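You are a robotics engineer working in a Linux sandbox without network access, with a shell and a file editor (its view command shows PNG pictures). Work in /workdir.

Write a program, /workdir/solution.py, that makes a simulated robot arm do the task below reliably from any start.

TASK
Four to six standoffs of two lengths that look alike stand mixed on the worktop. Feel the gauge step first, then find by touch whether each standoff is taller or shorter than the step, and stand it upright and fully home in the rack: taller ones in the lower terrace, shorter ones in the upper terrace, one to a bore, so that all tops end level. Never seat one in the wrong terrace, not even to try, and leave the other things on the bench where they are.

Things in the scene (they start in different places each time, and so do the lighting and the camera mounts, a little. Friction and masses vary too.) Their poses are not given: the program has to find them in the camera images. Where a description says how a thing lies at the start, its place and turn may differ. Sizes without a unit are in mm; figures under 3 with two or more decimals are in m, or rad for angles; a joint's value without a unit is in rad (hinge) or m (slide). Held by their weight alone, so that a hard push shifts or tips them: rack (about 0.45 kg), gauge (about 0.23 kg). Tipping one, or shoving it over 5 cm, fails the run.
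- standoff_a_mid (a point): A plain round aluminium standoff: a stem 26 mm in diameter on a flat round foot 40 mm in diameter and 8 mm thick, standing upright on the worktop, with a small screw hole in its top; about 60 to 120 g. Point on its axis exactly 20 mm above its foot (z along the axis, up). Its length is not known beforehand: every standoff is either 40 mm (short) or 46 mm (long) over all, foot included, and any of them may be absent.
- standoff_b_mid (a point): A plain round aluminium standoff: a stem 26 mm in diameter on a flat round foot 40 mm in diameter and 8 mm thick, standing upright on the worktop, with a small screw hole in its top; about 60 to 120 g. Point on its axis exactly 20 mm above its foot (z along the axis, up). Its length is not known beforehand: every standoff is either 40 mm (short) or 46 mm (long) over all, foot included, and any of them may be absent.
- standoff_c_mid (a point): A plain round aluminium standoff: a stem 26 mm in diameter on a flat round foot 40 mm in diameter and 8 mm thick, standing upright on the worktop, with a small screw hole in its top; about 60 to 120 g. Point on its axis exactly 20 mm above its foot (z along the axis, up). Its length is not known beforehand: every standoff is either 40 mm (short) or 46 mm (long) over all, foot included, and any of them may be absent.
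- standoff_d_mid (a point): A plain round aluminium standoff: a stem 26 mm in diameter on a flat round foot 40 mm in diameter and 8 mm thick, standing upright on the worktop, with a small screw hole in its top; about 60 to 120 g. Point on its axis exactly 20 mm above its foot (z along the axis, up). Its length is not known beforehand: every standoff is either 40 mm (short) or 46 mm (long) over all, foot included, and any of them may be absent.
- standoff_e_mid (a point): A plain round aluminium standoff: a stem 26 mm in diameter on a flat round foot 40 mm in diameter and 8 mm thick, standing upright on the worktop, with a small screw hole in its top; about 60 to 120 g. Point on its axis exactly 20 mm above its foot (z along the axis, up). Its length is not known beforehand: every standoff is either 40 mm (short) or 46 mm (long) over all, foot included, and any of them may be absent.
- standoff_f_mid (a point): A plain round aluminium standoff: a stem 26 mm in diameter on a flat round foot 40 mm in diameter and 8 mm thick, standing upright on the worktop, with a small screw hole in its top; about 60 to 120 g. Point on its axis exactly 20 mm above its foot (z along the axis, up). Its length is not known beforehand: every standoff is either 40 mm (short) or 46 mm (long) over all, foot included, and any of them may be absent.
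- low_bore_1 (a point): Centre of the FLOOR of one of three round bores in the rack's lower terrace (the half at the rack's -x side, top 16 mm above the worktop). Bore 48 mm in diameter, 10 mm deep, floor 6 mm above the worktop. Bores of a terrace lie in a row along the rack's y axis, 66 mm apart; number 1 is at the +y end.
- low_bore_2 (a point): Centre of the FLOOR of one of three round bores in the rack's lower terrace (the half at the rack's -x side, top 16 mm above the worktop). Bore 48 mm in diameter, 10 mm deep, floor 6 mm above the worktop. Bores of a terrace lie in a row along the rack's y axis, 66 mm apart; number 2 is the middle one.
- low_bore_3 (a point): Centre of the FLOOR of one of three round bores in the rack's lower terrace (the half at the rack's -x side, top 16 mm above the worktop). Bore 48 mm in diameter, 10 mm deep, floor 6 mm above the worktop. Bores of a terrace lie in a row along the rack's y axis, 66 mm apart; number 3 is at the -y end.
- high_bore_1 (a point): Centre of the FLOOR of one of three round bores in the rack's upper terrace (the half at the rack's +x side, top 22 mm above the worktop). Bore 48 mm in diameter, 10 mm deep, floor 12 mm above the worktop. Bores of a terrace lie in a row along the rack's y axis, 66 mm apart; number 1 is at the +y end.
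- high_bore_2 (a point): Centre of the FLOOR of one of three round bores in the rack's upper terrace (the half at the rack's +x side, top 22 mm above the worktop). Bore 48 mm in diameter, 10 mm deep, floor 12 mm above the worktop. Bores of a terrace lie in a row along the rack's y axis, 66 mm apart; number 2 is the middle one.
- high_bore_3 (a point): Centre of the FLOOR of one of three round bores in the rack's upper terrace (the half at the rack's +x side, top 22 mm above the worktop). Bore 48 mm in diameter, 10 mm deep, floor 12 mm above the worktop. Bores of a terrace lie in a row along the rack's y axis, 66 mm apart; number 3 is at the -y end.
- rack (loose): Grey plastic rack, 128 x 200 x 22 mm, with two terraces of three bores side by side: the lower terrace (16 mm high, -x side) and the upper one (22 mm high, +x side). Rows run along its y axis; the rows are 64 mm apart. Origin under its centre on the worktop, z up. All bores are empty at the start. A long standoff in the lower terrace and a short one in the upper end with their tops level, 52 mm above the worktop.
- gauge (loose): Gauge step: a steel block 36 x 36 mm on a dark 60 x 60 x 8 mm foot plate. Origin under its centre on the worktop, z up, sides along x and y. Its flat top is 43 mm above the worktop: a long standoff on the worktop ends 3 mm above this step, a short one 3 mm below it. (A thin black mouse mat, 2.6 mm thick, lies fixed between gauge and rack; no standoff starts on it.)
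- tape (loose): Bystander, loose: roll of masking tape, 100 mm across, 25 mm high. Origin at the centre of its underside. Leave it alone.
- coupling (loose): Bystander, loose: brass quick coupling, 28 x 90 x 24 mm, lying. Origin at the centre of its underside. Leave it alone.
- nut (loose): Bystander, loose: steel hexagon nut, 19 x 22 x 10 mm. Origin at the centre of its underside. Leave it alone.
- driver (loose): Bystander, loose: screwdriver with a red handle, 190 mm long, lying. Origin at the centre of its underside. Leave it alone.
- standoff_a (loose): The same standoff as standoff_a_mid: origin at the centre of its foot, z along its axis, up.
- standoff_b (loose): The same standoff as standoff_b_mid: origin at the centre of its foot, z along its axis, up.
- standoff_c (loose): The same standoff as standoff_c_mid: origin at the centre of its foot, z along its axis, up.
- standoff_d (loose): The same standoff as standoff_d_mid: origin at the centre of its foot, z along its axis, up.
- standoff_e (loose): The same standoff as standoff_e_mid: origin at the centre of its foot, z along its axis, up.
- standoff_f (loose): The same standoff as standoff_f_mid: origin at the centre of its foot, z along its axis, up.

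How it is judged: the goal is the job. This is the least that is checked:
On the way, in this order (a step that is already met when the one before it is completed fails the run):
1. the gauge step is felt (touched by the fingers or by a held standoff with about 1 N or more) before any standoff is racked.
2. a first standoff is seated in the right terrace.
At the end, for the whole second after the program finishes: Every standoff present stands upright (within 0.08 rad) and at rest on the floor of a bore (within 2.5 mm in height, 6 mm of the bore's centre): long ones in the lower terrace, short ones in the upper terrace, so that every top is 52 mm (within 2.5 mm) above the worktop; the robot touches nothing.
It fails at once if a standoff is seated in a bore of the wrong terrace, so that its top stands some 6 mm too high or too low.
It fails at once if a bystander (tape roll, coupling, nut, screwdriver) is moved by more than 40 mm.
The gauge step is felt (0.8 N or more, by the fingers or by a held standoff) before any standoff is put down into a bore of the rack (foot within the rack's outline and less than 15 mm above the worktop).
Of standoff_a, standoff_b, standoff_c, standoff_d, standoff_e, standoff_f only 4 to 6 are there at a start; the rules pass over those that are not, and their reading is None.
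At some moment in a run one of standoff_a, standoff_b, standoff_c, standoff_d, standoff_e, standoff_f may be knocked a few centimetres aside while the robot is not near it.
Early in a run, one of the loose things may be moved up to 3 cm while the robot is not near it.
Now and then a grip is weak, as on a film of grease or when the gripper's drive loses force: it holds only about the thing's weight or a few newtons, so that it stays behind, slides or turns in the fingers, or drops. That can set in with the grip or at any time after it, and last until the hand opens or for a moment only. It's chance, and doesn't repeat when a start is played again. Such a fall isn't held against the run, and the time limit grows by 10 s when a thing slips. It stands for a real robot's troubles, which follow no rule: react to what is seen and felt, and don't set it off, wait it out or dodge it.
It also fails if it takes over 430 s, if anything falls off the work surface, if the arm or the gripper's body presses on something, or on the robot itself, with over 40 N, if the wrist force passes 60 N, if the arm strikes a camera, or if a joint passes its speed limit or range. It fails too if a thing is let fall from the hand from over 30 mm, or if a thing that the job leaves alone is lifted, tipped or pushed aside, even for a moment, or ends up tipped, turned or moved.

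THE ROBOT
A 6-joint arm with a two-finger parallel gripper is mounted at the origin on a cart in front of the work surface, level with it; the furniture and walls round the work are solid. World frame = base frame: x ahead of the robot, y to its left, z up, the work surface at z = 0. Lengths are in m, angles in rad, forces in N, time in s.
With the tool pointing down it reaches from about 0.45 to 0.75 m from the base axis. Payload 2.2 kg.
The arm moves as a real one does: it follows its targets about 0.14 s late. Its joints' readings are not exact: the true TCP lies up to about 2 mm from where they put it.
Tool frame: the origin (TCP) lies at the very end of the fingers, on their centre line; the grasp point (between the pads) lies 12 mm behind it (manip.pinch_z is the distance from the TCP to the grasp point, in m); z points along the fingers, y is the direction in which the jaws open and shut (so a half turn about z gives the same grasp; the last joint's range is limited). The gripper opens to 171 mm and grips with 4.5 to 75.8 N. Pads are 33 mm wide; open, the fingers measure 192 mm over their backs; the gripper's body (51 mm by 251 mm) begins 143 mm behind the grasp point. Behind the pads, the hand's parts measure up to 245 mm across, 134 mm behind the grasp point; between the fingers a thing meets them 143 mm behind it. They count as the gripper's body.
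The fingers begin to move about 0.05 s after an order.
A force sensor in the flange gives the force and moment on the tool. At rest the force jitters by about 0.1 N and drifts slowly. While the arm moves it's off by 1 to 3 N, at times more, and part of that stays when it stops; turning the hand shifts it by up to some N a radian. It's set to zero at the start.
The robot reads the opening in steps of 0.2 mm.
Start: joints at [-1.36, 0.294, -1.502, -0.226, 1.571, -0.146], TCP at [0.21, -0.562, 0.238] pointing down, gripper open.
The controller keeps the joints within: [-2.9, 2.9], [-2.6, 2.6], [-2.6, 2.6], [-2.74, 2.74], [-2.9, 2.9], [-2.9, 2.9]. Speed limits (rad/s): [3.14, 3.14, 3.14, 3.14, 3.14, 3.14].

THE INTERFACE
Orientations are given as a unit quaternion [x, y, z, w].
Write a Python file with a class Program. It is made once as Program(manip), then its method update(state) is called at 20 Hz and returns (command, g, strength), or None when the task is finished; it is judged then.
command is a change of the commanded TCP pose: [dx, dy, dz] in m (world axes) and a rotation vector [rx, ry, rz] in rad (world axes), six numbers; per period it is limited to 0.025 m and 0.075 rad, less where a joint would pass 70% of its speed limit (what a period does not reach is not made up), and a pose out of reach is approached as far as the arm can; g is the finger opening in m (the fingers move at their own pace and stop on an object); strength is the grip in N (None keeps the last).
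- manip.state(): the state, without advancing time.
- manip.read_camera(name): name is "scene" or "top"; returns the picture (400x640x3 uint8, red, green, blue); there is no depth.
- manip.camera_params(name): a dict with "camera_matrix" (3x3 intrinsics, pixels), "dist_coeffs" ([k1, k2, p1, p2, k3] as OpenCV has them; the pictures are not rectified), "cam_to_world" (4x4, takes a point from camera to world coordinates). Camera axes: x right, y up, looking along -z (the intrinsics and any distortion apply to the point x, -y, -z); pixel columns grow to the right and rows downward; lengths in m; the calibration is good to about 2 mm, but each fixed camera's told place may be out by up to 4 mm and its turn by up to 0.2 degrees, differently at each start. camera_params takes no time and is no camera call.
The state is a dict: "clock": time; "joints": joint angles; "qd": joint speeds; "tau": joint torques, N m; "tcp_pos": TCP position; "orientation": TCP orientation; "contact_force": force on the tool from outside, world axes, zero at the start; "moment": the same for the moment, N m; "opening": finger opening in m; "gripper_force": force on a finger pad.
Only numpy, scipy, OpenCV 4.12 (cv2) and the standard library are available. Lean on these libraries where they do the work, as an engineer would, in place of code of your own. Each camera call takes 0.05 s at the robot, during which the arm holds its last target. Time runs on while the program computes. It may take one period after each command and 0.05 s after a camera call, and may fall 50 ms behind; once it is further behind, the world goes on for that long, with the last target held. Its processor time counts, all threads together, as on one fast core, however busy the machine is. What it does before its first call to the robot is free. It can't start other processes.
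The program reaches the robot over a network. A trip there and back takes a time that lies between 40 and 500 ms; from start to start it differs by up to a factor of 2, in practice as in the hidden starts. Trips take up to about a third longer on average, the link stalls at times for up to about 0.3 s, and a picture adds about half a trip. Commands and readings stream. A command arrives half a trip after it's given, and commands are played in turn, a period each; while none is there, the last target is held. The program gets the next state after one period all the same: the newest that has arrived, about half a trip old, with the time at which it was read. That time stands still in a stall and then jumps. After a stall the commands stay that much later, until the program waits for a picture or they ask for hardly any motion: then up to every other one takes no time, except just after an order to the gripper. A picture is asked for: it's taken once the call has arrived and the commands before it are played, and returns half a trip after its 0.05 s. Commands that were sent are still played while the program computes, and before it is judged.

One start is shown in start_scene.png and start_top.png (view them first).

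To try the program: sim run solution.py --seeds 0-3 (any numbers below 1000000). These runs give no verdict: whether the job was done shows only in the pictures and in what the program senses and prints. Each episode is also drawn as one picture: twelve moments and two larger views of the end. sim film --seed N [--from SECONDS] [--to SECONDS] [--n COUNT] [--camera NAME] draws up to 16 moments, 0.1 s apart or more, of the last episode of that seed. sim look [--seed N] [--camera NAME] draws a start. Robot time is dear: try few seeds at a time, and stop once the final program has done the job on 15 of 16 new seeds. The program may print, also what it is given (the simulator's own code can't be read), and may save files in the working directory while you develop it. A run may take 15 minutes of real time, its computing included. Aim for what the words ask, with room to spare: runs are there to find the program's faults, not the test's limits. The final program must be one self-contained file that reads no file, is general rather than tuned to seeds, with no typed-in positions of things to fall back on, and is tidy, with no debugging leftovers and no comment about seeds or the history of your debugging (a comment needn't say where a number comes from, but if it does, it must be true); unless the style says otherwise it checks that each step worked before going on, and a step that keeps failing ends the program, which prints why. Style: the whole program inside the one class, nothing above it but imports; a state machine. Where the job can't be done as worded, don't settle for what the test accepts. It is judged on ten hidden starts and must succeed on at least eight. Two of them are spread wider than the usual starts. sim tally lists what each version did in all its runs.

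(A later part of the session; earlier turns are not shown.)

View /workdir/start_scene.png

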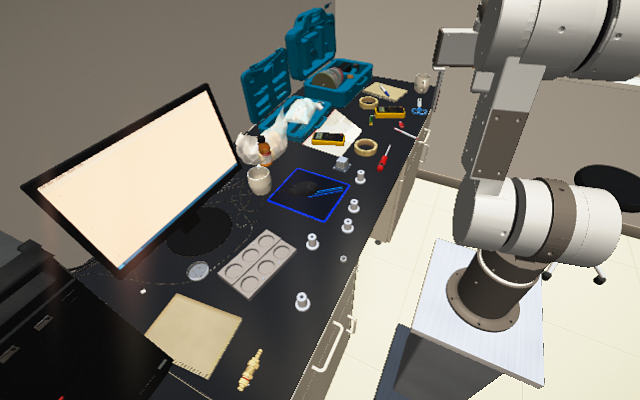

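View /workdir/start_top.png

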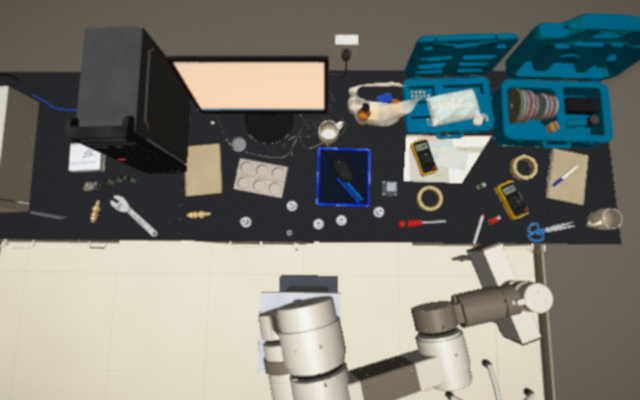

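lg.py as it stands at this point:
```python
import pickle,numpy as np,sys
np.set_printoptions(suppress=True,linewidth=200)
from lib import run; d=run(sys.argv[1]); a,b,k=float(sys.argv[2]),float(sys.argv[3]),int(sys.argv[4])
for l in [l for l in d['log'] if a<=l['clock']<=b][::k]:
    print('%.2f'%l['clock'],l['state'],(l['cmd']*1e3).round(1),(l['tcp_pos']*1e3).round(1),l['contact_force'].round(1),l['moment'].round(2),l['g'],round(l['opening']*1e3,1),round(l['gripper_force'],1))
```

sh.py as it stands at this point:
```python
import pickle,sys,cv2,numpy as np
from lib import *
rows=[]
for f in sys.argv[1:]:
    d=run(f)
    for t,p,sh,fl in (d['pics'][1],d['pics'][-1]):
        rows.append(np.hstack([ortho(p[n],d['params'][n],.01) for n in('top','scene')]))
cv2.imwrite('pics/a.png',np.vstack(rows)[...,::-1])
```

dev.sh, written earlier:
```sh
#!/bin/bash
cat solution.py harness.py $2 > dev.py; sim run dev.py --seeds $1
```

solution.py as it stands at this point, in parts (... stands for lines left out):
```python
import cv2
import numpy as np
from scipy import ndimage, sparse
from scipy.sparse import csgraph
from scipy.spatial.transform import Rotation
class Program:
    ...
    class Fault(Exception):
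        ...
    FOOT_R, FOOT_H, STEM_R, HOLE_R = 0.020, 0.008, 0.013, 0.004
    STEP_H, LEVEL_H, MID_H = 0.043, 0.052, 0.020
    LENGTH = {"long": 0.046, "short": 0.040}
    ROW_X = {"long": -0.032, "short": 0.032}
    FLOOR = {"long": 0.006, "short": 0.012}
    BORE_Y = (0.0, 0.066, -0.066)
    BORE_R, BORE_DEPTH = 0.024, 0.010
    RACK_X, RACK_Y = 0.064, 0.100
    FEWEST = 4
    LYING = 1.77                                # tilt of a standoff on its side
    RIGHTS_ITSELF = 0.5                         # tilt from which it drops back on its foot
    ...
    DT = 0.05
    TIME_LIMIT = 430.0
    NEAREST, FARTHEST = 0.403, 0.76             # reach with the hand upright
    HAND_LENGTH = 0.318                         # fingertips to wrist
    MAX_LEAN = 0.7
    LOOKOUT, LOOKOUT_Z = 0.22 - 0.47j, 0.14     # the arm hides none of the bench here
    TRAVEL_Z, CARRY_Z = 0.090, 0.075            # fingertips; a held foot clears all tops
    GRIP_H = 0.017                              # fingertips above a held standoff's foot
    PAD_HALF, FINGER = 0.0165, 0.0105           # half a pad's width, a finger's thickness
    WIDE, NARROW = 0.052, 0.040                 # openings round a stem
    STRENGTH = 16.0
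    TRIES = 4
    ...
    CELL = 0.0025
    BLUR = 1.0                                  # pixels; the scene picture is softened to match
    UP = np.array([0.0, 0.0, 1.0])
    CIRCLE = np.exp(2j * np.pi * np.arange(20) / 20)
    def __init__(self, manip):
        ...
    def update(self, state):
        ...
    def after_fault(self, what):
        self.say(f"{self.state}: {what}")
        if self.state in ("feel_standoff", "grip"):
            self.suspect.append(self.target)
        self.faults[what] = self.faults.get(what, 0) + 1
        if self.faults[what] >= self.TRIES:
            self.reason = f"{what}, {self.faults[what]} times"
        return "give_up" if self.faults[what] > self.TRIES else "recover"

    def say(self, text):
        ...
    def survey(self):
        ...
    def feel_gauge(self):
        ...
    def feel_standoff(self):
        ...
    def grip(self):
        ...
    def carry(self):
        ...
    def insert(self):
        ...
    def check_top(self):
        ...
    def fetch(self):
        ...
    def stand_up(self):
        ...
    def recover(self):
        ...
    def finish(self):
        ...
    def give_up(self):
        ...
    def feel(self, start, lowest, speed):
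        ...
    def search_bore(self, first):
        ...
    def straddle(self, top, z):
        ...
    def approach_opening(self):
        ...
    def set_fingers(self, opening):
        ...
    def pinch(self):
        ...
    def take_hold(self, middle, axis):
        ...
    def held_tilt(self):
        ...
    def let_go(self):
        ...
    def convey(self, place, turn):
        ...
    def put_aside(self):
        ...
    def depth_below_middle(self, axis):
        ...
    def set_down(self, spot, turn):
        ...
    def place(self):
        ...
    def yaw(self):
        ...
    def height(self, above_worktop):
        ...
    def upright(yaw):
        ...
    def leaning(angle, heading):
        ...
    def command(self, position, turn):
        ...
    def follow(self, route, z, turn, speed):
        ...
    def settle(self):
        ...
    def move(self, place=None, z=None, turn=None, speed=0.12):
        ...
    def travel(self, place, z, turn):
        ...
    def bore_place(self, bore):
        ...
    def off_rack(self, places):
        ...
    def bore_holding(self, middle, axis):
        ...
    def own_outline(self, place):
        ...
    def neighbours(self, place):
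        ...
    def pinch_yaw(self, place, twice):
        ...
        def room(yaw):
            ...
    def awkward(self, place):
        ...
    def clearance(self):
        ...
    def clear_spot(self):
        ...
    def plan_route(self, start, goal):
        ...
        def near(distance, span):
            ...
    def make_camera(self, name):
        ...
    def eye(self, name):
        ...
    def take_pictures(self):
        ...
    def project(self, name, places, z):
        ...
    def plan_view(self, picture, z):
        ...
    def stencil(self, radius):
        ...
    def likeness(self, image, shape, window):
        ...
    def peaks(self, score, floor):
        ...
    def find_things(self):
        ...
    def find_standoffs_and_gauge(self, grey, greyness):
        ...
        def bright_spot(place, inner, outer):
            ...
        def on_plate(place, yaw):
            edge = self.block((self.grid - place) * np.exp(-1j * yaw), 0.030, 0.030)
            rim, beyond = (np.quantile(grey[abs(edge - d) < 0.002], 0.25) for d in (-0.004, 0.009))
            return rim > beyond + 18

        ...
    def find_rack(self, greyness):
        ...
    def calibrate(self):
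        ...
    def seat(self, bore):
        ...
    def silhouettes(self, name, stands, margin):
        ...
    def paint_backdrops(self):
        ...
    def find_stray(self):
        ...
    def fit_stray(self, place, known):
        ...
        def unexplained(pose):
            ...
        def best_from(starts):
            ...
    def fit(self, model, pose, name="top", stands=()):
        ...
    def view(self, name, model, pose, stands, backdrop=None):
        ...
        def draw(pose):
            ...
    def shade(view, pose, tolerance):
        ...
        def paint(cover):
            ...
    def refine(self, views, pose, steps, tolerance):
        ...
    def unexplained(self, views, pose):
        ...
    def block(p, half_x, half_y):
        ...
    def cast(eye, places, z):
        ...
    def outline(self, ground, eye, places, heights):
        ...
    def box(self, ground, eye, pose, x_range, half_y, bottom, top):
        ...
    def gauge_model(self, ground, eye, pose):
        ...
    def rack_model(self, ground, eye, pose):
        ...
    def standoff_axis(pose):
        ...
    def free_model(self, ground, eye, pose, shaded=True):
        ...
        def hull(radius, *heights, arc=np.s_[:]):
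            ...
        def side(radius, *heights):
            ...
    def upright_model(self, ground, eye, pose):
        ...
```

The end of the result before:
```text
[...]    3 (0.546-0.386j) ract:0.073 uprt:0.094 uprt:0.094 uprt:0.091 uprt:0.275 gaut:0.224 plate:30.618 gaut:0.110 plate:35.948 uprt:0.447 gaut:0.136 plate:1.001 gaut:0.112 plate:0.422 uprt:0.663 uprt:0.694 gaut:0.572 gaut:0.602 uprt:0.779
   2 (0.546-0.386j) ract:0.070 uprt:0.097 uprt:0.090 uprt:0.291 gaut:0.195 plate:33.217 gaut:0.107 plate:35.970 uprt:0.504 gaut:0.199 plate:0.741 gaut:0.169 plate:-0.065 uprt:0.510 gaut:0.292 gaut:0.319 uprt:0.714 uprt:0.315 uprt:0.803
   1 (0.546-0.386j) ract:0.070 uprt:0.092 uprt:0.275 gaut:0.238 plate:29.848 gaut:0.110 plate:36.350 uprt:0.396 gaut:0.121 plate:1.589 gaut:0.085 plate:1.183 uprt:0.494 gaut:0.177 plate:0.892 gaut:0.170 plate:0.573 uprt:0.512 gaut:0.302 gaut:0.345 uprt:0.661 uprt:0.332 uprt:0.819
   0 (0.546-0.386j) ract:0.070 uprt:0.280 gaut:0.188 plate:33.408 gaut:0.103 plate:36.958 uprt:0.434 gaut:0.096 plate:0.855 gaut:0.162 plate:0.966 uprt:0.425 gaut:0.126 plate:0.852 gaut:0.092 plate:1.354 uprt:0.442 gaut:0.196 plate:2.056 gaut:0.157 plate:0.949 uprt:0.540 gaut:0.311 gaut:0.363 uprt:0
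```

```bash
cd /workdir; sed -i 's/return rim > beyond + 18/return rim > beyond + 14/; s/if self.state in ("feel_standoff", "grip"):/if self.state in ("feel_standoff", "grip", "fetch"):/' solution.py
cat > inj_ins.py <<'E'

_H = Program
class Program(_H):
    "insertion faults"
    def __init__(s, m):
        super().__init__(m); s.plan=['slid','off','rim','slid2']; s.mode=None
    def carry(s):
        s.mode=s.plan.pop(0) if s.plan else None; s.say('INJECT %s'%s.mode)
        if s.mode in('slid','slid2'):
            h=s.held; s.held=None; yield from s.set_fingers(.04); yield from s.move(z=s.position[2]+(.011 if s.mode=='slid' else .018)); yield from s.pinch(); s.held=h
        if s.mode=='off': s.rack=(s.rack[0]+.0065*np.exp(1j*np.random.uniform(0,6.28)),s.rack[1])
        return (yield from super().carry())
    def insert(s):
        if s.mode!='rim': return (yield from super().insert())
        yield from s.move(s.place()+.009*np.exp(1j*np.random.uniform(0,6.28)))
        home=s.height(s.FLOOR[s.kind]+s.GRIP_H); yield from s.feel(home+.02,home,.006); yield from s.let_go(); return 'check_top'
E
./dev.sh 1,2 ; ./dev.sh 9,10 inj_ins.py
```

```text
seed 1: ran (208.57 s, 3.62 s of it while the program computed)
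  peaks (forces smoothed over 0.04 s; joint_speed as a share of its limit): {'wrist_N': 18.18, 'joint_speed': 0.54}
  printed:
    data/r_1799224843135
      11.3 s  gauge step felt at 43.3 mm
      21.9 s  top +2.9 mm from the step: long
      35.0 s  cameras shifted by +1.5, -4.3 mm
      43.2 s  top +2.9 mm from the step: long
      65.9 s  seated, top -0.1 mm from level
      77.8 s  top -3.1 mm from the step: short
     103.5 s  seated, top -0.1 mm from level
     115.1 s  top -3.1 mm from the step: short
     138.3 s  seated, top -0.1 mm from level
     142.0 s  fetching a standoff tilted by 0.00 rad to a clear spot
     177.5 s  top -3.1 mm from the step: short
     201.7 s  seated, top -0.1 mm from level
     207.0 s  done: 4 standoffs seated
seed 2: ran (276.0 s, 3.72 s of it while the program computed)
  peaks (forces smoothed over 0.04 s; joint_speed as a share of its limit): {'wrist_N': 15.46, 'joint_speed': 0.58}
  printed:
    data/r_1799224843239
      11.5 s  gauge step felt at 43.3 mm
      21.6 s  top +2.9 mm from the step: long
      34.1 s  cameras shifted by -3.7, -0.6 mm
      41.4 s  top +2.9 mm from the step: long
      64.1 s  seated, top -0.0 mm from level
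      76.0 s  top -3.1 mm from the step: short
      99.0 s  seated, top -0.0 mm from level
     110.1 s  top +2.9 mm from the step: long
     133.5 s  seated, top -0.0 mm from level
     145.3 s  top -3.0 mm from the step: short
     170.2 s  seated, top -0.0 mm from level
     174.2 s  fetching a standoff tilted by 0.00 rad to a clear spot
     211.8 s  top -3.1 mm from the step: short
     234.0 s  seated, top -0.0 mm from level
     246.4 s  top +2.9 mm from the step: long
     268.8 s  seated, top -0.0 mm from level
     274.4 s  done: 6 standoffs seated
seed 1 drawn, picture: /workdir/pics/film_26_1.png
seed 2 drawn, picture: /workdir/pics/film_26_2.png
2 run
seed 9: ran (271.1 s, 3.82 s of it while the program computed)
  peaks (forces smoothed over 0.04 s; joint_speed as a share of its limit): {'wrist_N': 20.38, 'joint_speed': 0.55}
  printed:
    data/r_1799225011891
      11.9 s  gauge step felt at 43.3 mm
      24.1 s  top -3.0 mm from the step: short
      37.7 s  cameras shifted by -4.9, -0.5 mm
      47.0 s  top -3.1 mm from the step: short
      54.2 s  INJECT slid
      78.9 s  seated, top -0.0 mm from level
      90.9 s  top +2.9 mm from the step: long
      98.5 s  INJECT off
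     132.6 s  seated, top -0.1 mm from level
     144.7 s  top -3.1 mm from the step: short
     157.7 s  cameras shifted by +0.6, +0.5 mm
     166.2 s  top -3.1 mm from the step: short
     174.0 s  INJECT rim
     189.9 s  seated, top -0.1 mm from level
     194.1 s  fetching a standoff tilted by 0.00 rad to a clear spot
     231.5 s  top -3.1 mm from the step: short
     238.9 s  INJECT slid2
     263.7 s  seated, top -0.0 mm from level
     269.5 s  done: 4 standoffs seated
seed 10: ran (277.96 s, 4.53 s of it while the program computed)
  peaks (forces smoothed over 0.04 s; joint_speed as a share of its limit): {'wrist_N': 17.35, 'joint_speed': 0.55}
  printed:
    data/r_1799225011888
      11.7 s  gauge step felt at 43.3 mm
      22.7 s  top +2.9 mm from the step: long
      35.8 s  cameras shifted by -1.7, -1.6 mm
      43.8 s  top +2.9 mm from the step: long
      51.0 s  INJECT slid
      74.3 s  seated, top -0.1 mm from level
      86.5 s  top -3.1 mm from the step: short
      93.7 s  INJECT off
     129.7 s  seated, top -0.0 mm from level
     141.7 s  top +2.9 mm from the step: long
     154.8 s  cameras shifted by +0.6, +0.3 mm
     162.6 s  top +2.9 mm from the step: long
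     169.8 s  INJECT rim
     184.7 s  seated, top -0.1 mm from level
     196.5 s  top -3.1 mm from the step: short
     203.8 s  INJECT slid2
     227.2 s  seated, top -0.0 mm from level
     239.9 s  top -3.0 mm from the step: short
     251.4 s  INJECT None
     270.6 s  seated, top -0.0 mm from level
     276.4 s  done: 5 standoffs seated
seed 9 drawn, picture: /workdir/pics/film_28_9.png
seed 10 drawn, picture: /workdir/pics/film_28_10.png
2 run
```

View /workdir/pics/film_26_1.png

```bash
cd /workdir; python3 lg.py data/r_1799225011891 181 190.5 4; python3 lg.py data/r_1799224843135 150 158 5; python3 sh.py data/r_1799224843135 data/r_1799225011891; sim tally
```

View /workdir/pics/a.png

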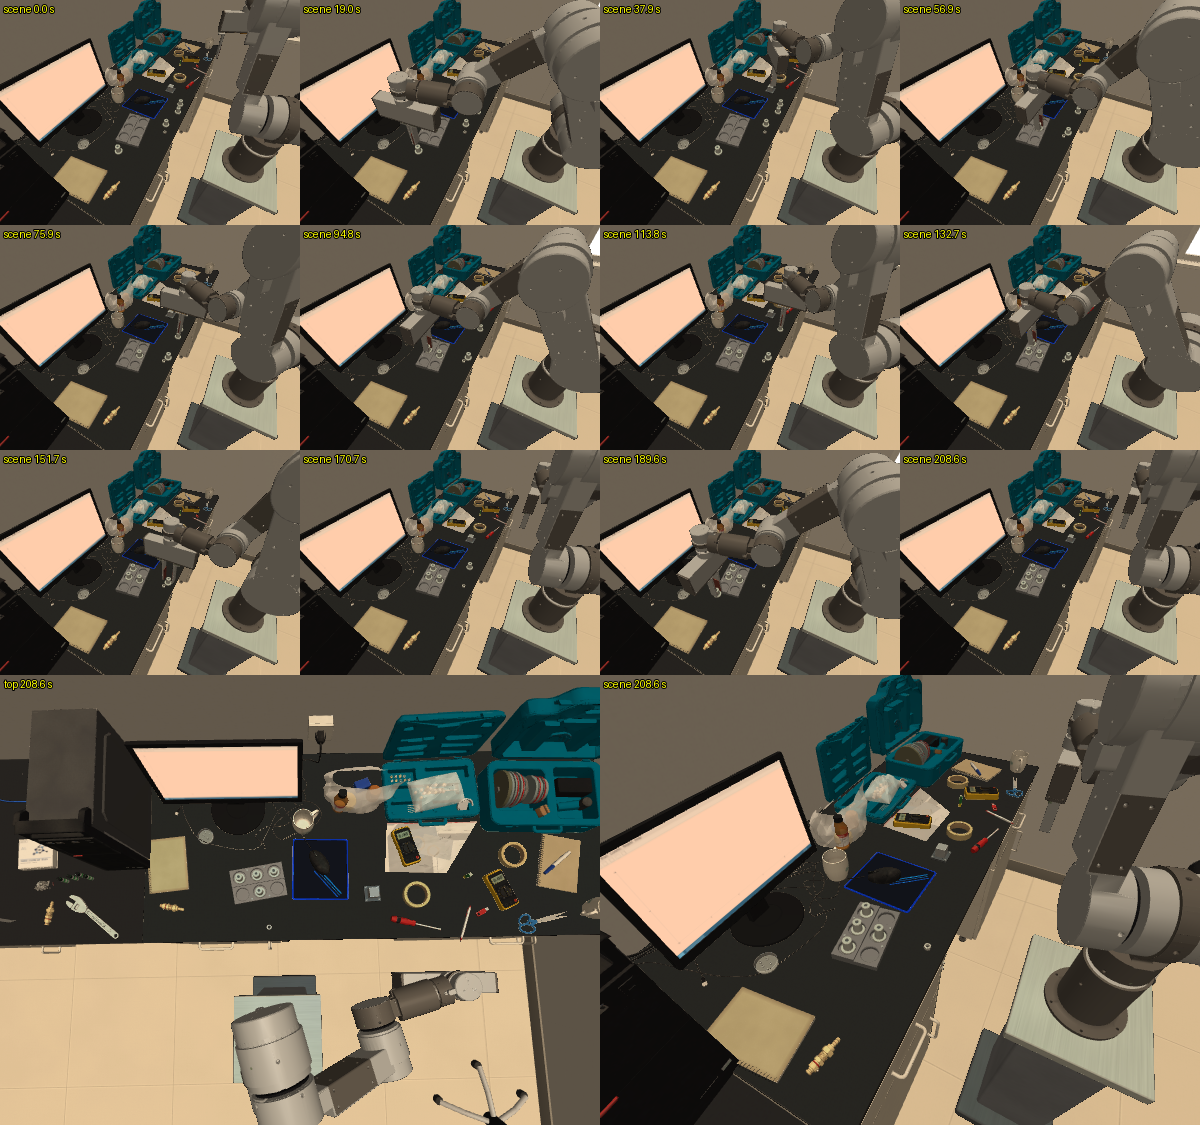

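```text
181.06 insert [649.8  89.9  49.3] [648.6  89.9  48.6] [-1.5  2.9 -1.5] [ 0.01  0.03 -0.02] 0.0 25.6 16.0
181.25 insert [649.8  89.9  48.4] [649.8  89.9  49.3] [-1.8  2.7 -0.7] [ 0.02  0.02 -0.02] 0.0 25.6 16.0
181.42 insert [649.8  89.9  47.2] [650.   89.9  49.5] [-1.5  3.1 -0.2] [ 0.02  0.01 -0.02] 0.0 25.6 16.0
181.63 insert [649.8  89.9  46. ] [650.1  89.9  49.5] [-1.8  2.6 -0.9] [ 0.01  0.02 -0.02] 0.0 25.6 16.0
181.86 insert [649.8  89.9  44.8] [649.8  89.9  47.9] [-1.3  2.3 -1.1] [ 0.01  0.01 -0.01] 0.0 25.6 16.0
182.05 insert [649.8  89.9  43.6] [649.8  89.9  46.6] [-1.3  2.5 -0.7] [ 0.01  0.02 -0.02] 0.0 25.6 16.0
182.24 insert [649.8  89.9  42.4] [649.8  89.9  45.4] [-1.4  2.9 -0.6] [ 0.02  0.02 -0.02] 0.0 25.6 16.0
182.44 insert [649.8  89.9  41.2] [649.8  89.9  44.2] [-1.   2.7 -0.9] [ 0.01  0.01 -0.03] 0.0 25.6 16.0
182.64 insert [649.8  89.9  40. ] [649.8  89.8  43.1] [-1.   2.5 -0.7] [ 0.02  0.01 -0.02] 0.0 25.6 16.0
182.86 insert [649.8  89.9  38.8] [649.8  89.9  41.8] [-1.3  2.7 -0.6] [ 0.02  0.01 -0.01] 0.0 25.6 16.0
183.06 insert [649.8  89.9  37.6] [649.8  89.9  40.7] [-1.2  2.5 -1.2] [ 0.01  0.01 -0.01] 0.0 25.6 16.0
183.26 insert [649.8  89.9  36.4] [649.8  89.9  39.5] [-1.1  2.5 -1. ] [ 0.01  0.   -0.02] 0.0 25.6 16.0
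183.46 insert [649.8  89.9  35.2] [650.6  89.9  39.2] [-2.4  2.6  3.7] [ 0.05  0.32 -0.01] 0.0 25.6 16.0
183.66 insert [649.8  89.9  38.9] [651.6  90.   39.1] [-3.1  2.5  8.3] [ 0.1   0.64 -0.01] 0.0 25.6 16.0
183.82 insert [649.8  89.9  39.7] [652.4  90.   39.1] [-4.   2.2 10.9] [0.12 0.78 0.  ] 0.0 25.6 16.0
184.07 insert [649.8  89.9  39.7] [652.6  90.1  39.2] [-0.2  2.4  7.6] [ 0.19 -0.26 -0.03] 0.0 25.6 16.0
184.23 insert [649.8  89.9  39.7] [650.5  90.   39.3] [-0.6  2.   2.2] [ 0.02 -0.19 -0.02] 0.0 25.6 16.0
184.46 insert [649.8  89.9  39.7] [649.7  90.   39.3] [-0.3  2.4  1.4] [ 0.02 -0.16 -0.03] 0.04 25.6 16.0
184.66 insert [649.8  89.9  39.7] [649.5  90.   39.3] [-0.2  2.5  0.9] [ 0.04 -0.1  -0.03] 0.04 25.7 6.8
184.87 check_top [649.8  89.9  39.9] [649.2  89.9  39.1] [-0.7  2.2  0.1] [-0.01  0.   -0.02] 0.04 39.4 0.0
185.03 check_top [649.8  89.9  55.8] [649.2  89.9  39.2] [-0.7  2.2  0. ] [-0.01  0.   -0.02] 0.04 39.9 0.1
185.27 check_top [649.8  89.9  66.3] [649.2  89.9  39.3] [-1.   2.4 -0.3] [-0.01  0.01 -0.02] 0.04 40.1 0.0
185.43 check_top [649.8  89.9  66.3] [648.   89.8  40.5] [-1.7  2.3 -2.4] [-0.03 -0.01 -0.01] 0.04 40.1 0.0
185.67 check_top [649.8  89.9  66.3] [651.8  90.   65. ] [-1.5  2.6  0.5] [ 0.02 -0.04 -0.01] 0.04 40.1 0.0
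185.83 check_top [649.8  89.9  66.3] [649.9  89.9  66.4] [-1.7  2.6 -1. ] [ 0.01  0.03 -0.02] 0.04 40.1 0.0
186.03 check_top [649.8  89.9  66.3] [649.6  89.9  66.3] [-1.8  2.4 -0.9] [ 0.01  0.03 -0.01] 0.0 40.1 0.0
186.25 check_top [649.8  89.9  66.3] [649.7  89.9  66.2] [-1.4  2.3 -0.7] [ 0.01  0.01 -0.01] 0.0 40.1 0.0
186.45 check_top [649.8  89.9  66.3] [649.7  89.9  66.2] [-1.5  2.3 -0.7] [ 0.01  0.   -0.02] 0.0 21.0 0.0
186.65 check_top [649.8  89.9  66.3] [649.7  89.9  66.2] [-1.1  2.5 -0.4] [ 0.01  0.   -0.02] 0.0 1.2 0.0
186.85 check_top [649.8  89.9  65.1] [649.7  89.9  66.3] [-1.1  2.5 -0.7] [ 0.01  0.   -0.02] 0.0 0.5 0.0
187.07 check_top [649.8  89.9  63.9] [649.7  89.9  66.2] [-1.2  2.8 -0.4] [ 0.    0.01 -0.02] 0.0 0.5 0.0
187.25 check_top [649.8  89.9  62.7] [649.7  89.9  65.5] [-1.3  2.7 -0.8] [ 0.01  0.01 -0.02] 0.0 0.5 0.0
187.45 check_top [649.8  89.9  61.5] [649.8  89.9  64.6] [-1.8  2.9 -0.3] [ 0.01  0.01 -0.02] 0.0 0.5 0.0
187.64 check_top [649.8  89.9  60.3] [649.9  89.9  63.8] [-1.3  2.7 -0.2] [ 0.01  0.   -0.02] 0.0 0.5 0.0
187.87 check_top [649.8  89.9  59.1] [649.8  89.9  62.3] [-1.4  2.2 -0.2] [ 0.01  0.   -0.01] 0.0 0.5 0.0
188.06 check_top [649.8  89.9  57.9] [649.8  89.9  61.2] [-1.5  2.7 -0.3] [ 0.01  0.01 -0.02] 0.0 0.5 0.0
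188.22 check_top [649.8  89.9  56.7] [649.8  89.9  60.2] [-1.5  2.4 -0.4] [ 0.01  0.01 -0.01] 0.0 0.5 0.0
188.46 check_top [649.8  89.9  55.5] [649.8  89.9  58.8] [-1.4  2.2 -0.4] [ 0.01  0.   -0.02] 0.0 0.5 0.0
188.65 check_top [649.8  89.9  54.3] [649.8  89.9  57.6] [-1.4  2.4  0.4] [ 0.02  0.01 -0.01] 0.0 0.5 0.0
188.86 check_top [649.8  89.9  53.1] [649.8  89.9  56.4] [-1.6  2.4 -0.1] [ 0.01  0.   -0.02] 0.0 0.5 0.0
189.07 check_top [649.8  89.9  51.9] [649.8  89.9  55.1] [-1.8  2.3  0.3] [ 0.01  0.02 -0.01] 0.0 0.5 0.0
189.22 check_top [649.8  89.9  50.7] [649.8  89.9  54.2] [-1.7  2.5  0.1] [ 0.02  0.   -0.02] 0.0 0.5 0.0
189.45 check_top [649.8  89.9  49.5] [649.8  89.9  52.8] [-1.3  2.2  0.4] [ 0.02  0.02 -0.02] 0.0 0.5 0.0
189.66 check_top [649.8  89.9  49.4] [650.3  89.9  52.2] [-2.   2.6  2.2] [ 0.02  0.18 -0.02] 0.0 0.5 0.8
189.85 check_top [649.8  89.9  52.6] [651.2  89.9  52.1] [-3.5  2.7  7.8] [-0.01  0.61 -0.04] 0.0 0.5 3.9
190.07 survey [649.8  89.9  57.2] [652.1  89.9  52.1] [-4.6  2.4 10.5] [-0.02  0.82 -0.04] 0.0 0.5 5.4
190.25 survey [649.8  89.9  80.5] [651.7  89.8  52.2] [0.1 2.4 5.2] [ 0.04 -0.44 -0.01] 0.0 0.5 2.9
190.44 survey [649.8  89.9  90. ] [649.5  89.8  52.2] [0.3 2.6 1.8] [ 0.01 -0.25 -0.03] 0.0 0.5 1.1
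150.01 fetch [386.9  -4.3  39.3] [386.9  -4.3  42.2] [-2.8  6.9  0.7] [ 0.08 -0.06  0.08] 0.044 43.9 0.0
150.23 fetch [386.9  -4.3  37.6] [386.9  -4.4  40.7] [-3.3  7.3  1. ] [ 0.08 -0.06  0.09] 0.044 43.9 0.0
150.52 fetch [386.9  -4.3  36. ] [386.9  -4.4  38.9] [-3.2  7.6  1.1] [ 0.09 -0.05  0.08] 0.044 43.9 0.0
150.75 fetch [386.9  -4.3  34.4] [386.9  -4.3  37.4] [-3.4  7.3  0.7] [ 0.09 -0.06  0.09] 0.044 43.9 0.0
151.00 fetch [386.9  -4.3  32.8] [386.9  -4.4  35.7] [-3.1  7.8  0.8] [ 0.08 -0.06  0.09] 0.044 43.9 0.0
151.27 fetch [386.9  -4.3  31.1] [386.9  -4.4  34. ] [-2.6  7.2  1. ] [ 0.08 -0.06  0.08] 0.044 43.9 0.0
151.51 fetch [386.9  -4.3  29.5] [386.9  -4.4  32.4] [-2.8  7.7  0.4] [ 0.07 -0.05  0.08] 0.044 43.9 0.0
151.74 fetch [386.9  -4.3  27.9] [386.9  -4.4  30.9] [-2.5  7.1  0.7] [ 0.08 -0.06  0.08] 0.044 43.9 0.0
152.00 fetch [386.9  -4.3  26.3] [386.9  -4.4  29.2] [-3.   7.2  0.7] [ 0.08 -0.06  0.09] 0.044 43.9 0.0
152.25 fetch [386.9  -4.3  24.6] [386.9  -4.4  27.6] [-3.2  7.2  1. ] [ 0.08 -0.06  0.09] 0.044 43.9 0.0
152.52 fetch [386.9  -4.3  23. ] [386.9  -4.4  25.9] [-3.   7.2  0.5] [ 0.08 -0.05  0.08] 0.044 43.9 0.0
152.71 fetch [386.9  -4.3  21.4] [386.9  -4.4  24.6] [-2.6  7.5  0.7] [ 0.08 -0.06  0.09] 0.044 43.9 0.0
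153.01 fetch [386.9  -4.3  19.8] [386.9  -4.4  22.7] [-2.8  7.3  0.7] [ 0.08 -0.06  0.08] 0.044 43.9 0.0
153.27 fetch [386.9  -4.3  18.1] [386.9  -4.4  21. ] [-3.   7.1  0.6] [ 0.08 -0.06  0.08] 0.044 43.9 0.0
153.47 fetch [386.9  -4.3  18.1] [386.9  -4.4  19.7] [-3.1  7.3  0.9] [ 0.07 -0.06  0.08] 0.044 43.9 0.0
153.75 fetch [386.9  -4.3  18.1] [386.7  -4.3  18.1] [-3.2  7.5  0.6] [ 0.08 -0.05  0.08] 0.044 43.9 0.0
154.02 fetch [386.9  -4.3  18.1] [386.9  -4.4  18.2] [-3.1  7.5  0.9] [ 0.08 -0.06  0.08] 0.044 43.9 0.0
154.22 fetch [386.9  -4.3  18.1] [386.9  -4.4  18.2] [-3.   7.6  0.8] [ 0.08 -0.05  0.09] 0.044 43.9 0.0
154.51 fetch [386.9  -4.3  18.1] [386.9  -4.4  18.2] [-3.2  7.6  0.8] [ 0.09 -0.05  0.09] 0.044 43.9 0.0
154.74 fetch [386.9  -4.3  18.1] [386.8  -4.3  18.1] [-3.3  7.6  0.9] [ 0.08 -0.06  0.09] 0.0 43.9 0.0
155.02 fetch [386.9  -4.3  18.1] [386.8  -4.3  18.1] [-3.   7.4  0.9] [ 0.08 -0.06  0.09] 0.0 43.9 0.0
155.24 fetch [386.9  -4.3  18.1] [387.1  -4.4  18.3] [-3.   7.3  0.5] [ 0.09 -0.08  0.09] 0.0 25.9 15.8
155.48 stand_up [386.9  -4.3  19.7] [387.   -4.4  18.3] [-3.1  7.3  1.2] [ 0.1  -0.12  0.08] 0.0 25.9 15.8
155.75 stand_up [386.9  -4.3  33. ] [387.   -4.4  18.3] [-3.1  7.4  1.2] [ 0.1  -0.12  0.09] 0.0 25.9 15.8
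156.02 stand_up [386.9  -4.3  48.1] [384.4  -3.8  20.6] [-3.2  7.8 -1.5] [ 0.09 -0.03  0.07] 0.0 25.9 15.8
156.26 stand_up [386.9  -4.3  63.2] [386.4  -4.3  35.6] [-3.2  7.3 -1. ] [ 0.05 -0.07  0.09] 0.0 25.9 15.8
156.52 stand_up [386.9  -4.3  74.5] [386.   -4.1  50.8] [-3.2  7.4 -0.8] [ 0.07 -0.07  0.08] 0.0 25.9 15.8
156.76 stand_up [386.9  -4.3  75. ] [385.8  -4.1  65.2] [-3.3  7.4 -0.2] [ 0.08 -0.06  0.09] 0.0 25.9 15.8
157.00 stand_up [386.9  -4.3  75. ] [386.8  -4.3  74.6] [-3.1  7.5 -0.4] [ 0.08 -0.09  0.09] 0.0 25.9 15.8
157.24 stand_up [386.9  -4.3  75. ] [386.4  -4.2  74.5] [-2.8  7.3 -0.9] [ 0.06 -0.08  0.08] 0.0 25.9 15.8
157.49 stand_up [394.1  -2.8  75. ] [386.6  -4.3  74.7] [-2.8  7.1 -0.8] [ 0.07 -0.07  0.08] 0.0 25.9 15.8
157.74 stand_up [424.2 -12.1  75. ] [387.2  -4.3  75.1] [-3.6  7.6 -1. ] [ 0.06 -0.01  0.09] 0.0 25.9 15.8
version 1, grab.py: 12 runs, on seeds 0-11; peak wrist force 0 N, highest fall 0 mm, largest shift of a thing to be left alone 0 mm
version 2, exp1.py: 1 runs, on seeds 0; peak wrist force 16 N, highest fall 0 mm, largest shift of a thing to be left alone 0 mm
version 3, dev.py: 5 runs, on seeds 0-4; peak wrist force 16 N, highest fall 0 mm, largest shift of a thing to be left alone 26 mm
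version 4, dev.py: 2 runs, on seeds 5-6; peak wrist force 61 N, highest fall 40 mm, largest shift of a thing to be left alone 0 mm
version 5, dev.py: 2 runs, on seeds 1,7; peak wrist force 21 N, highest fall 1 mm, largest shift of a thing to be left alone 26 mm
version 6, dev.py: 2 runs, on seeds 8-9; peak wrist force 29 N, highest fall 40 mm, largest shift of a thing to be left alone 0 mm
version 7, dev.py: 2 runs, on seeds 1-2; peak wrist force 18 N, highest fall 0 mm, largest shift of a thing to be left alone 26 mm
version 8, dev.py: 2 runs, on seeds 9-10; peak wrist force 20 N, highest fall 1 mm, largest shift of a thing to be left alone 0 mm
The program as it stands hasn't run.
```

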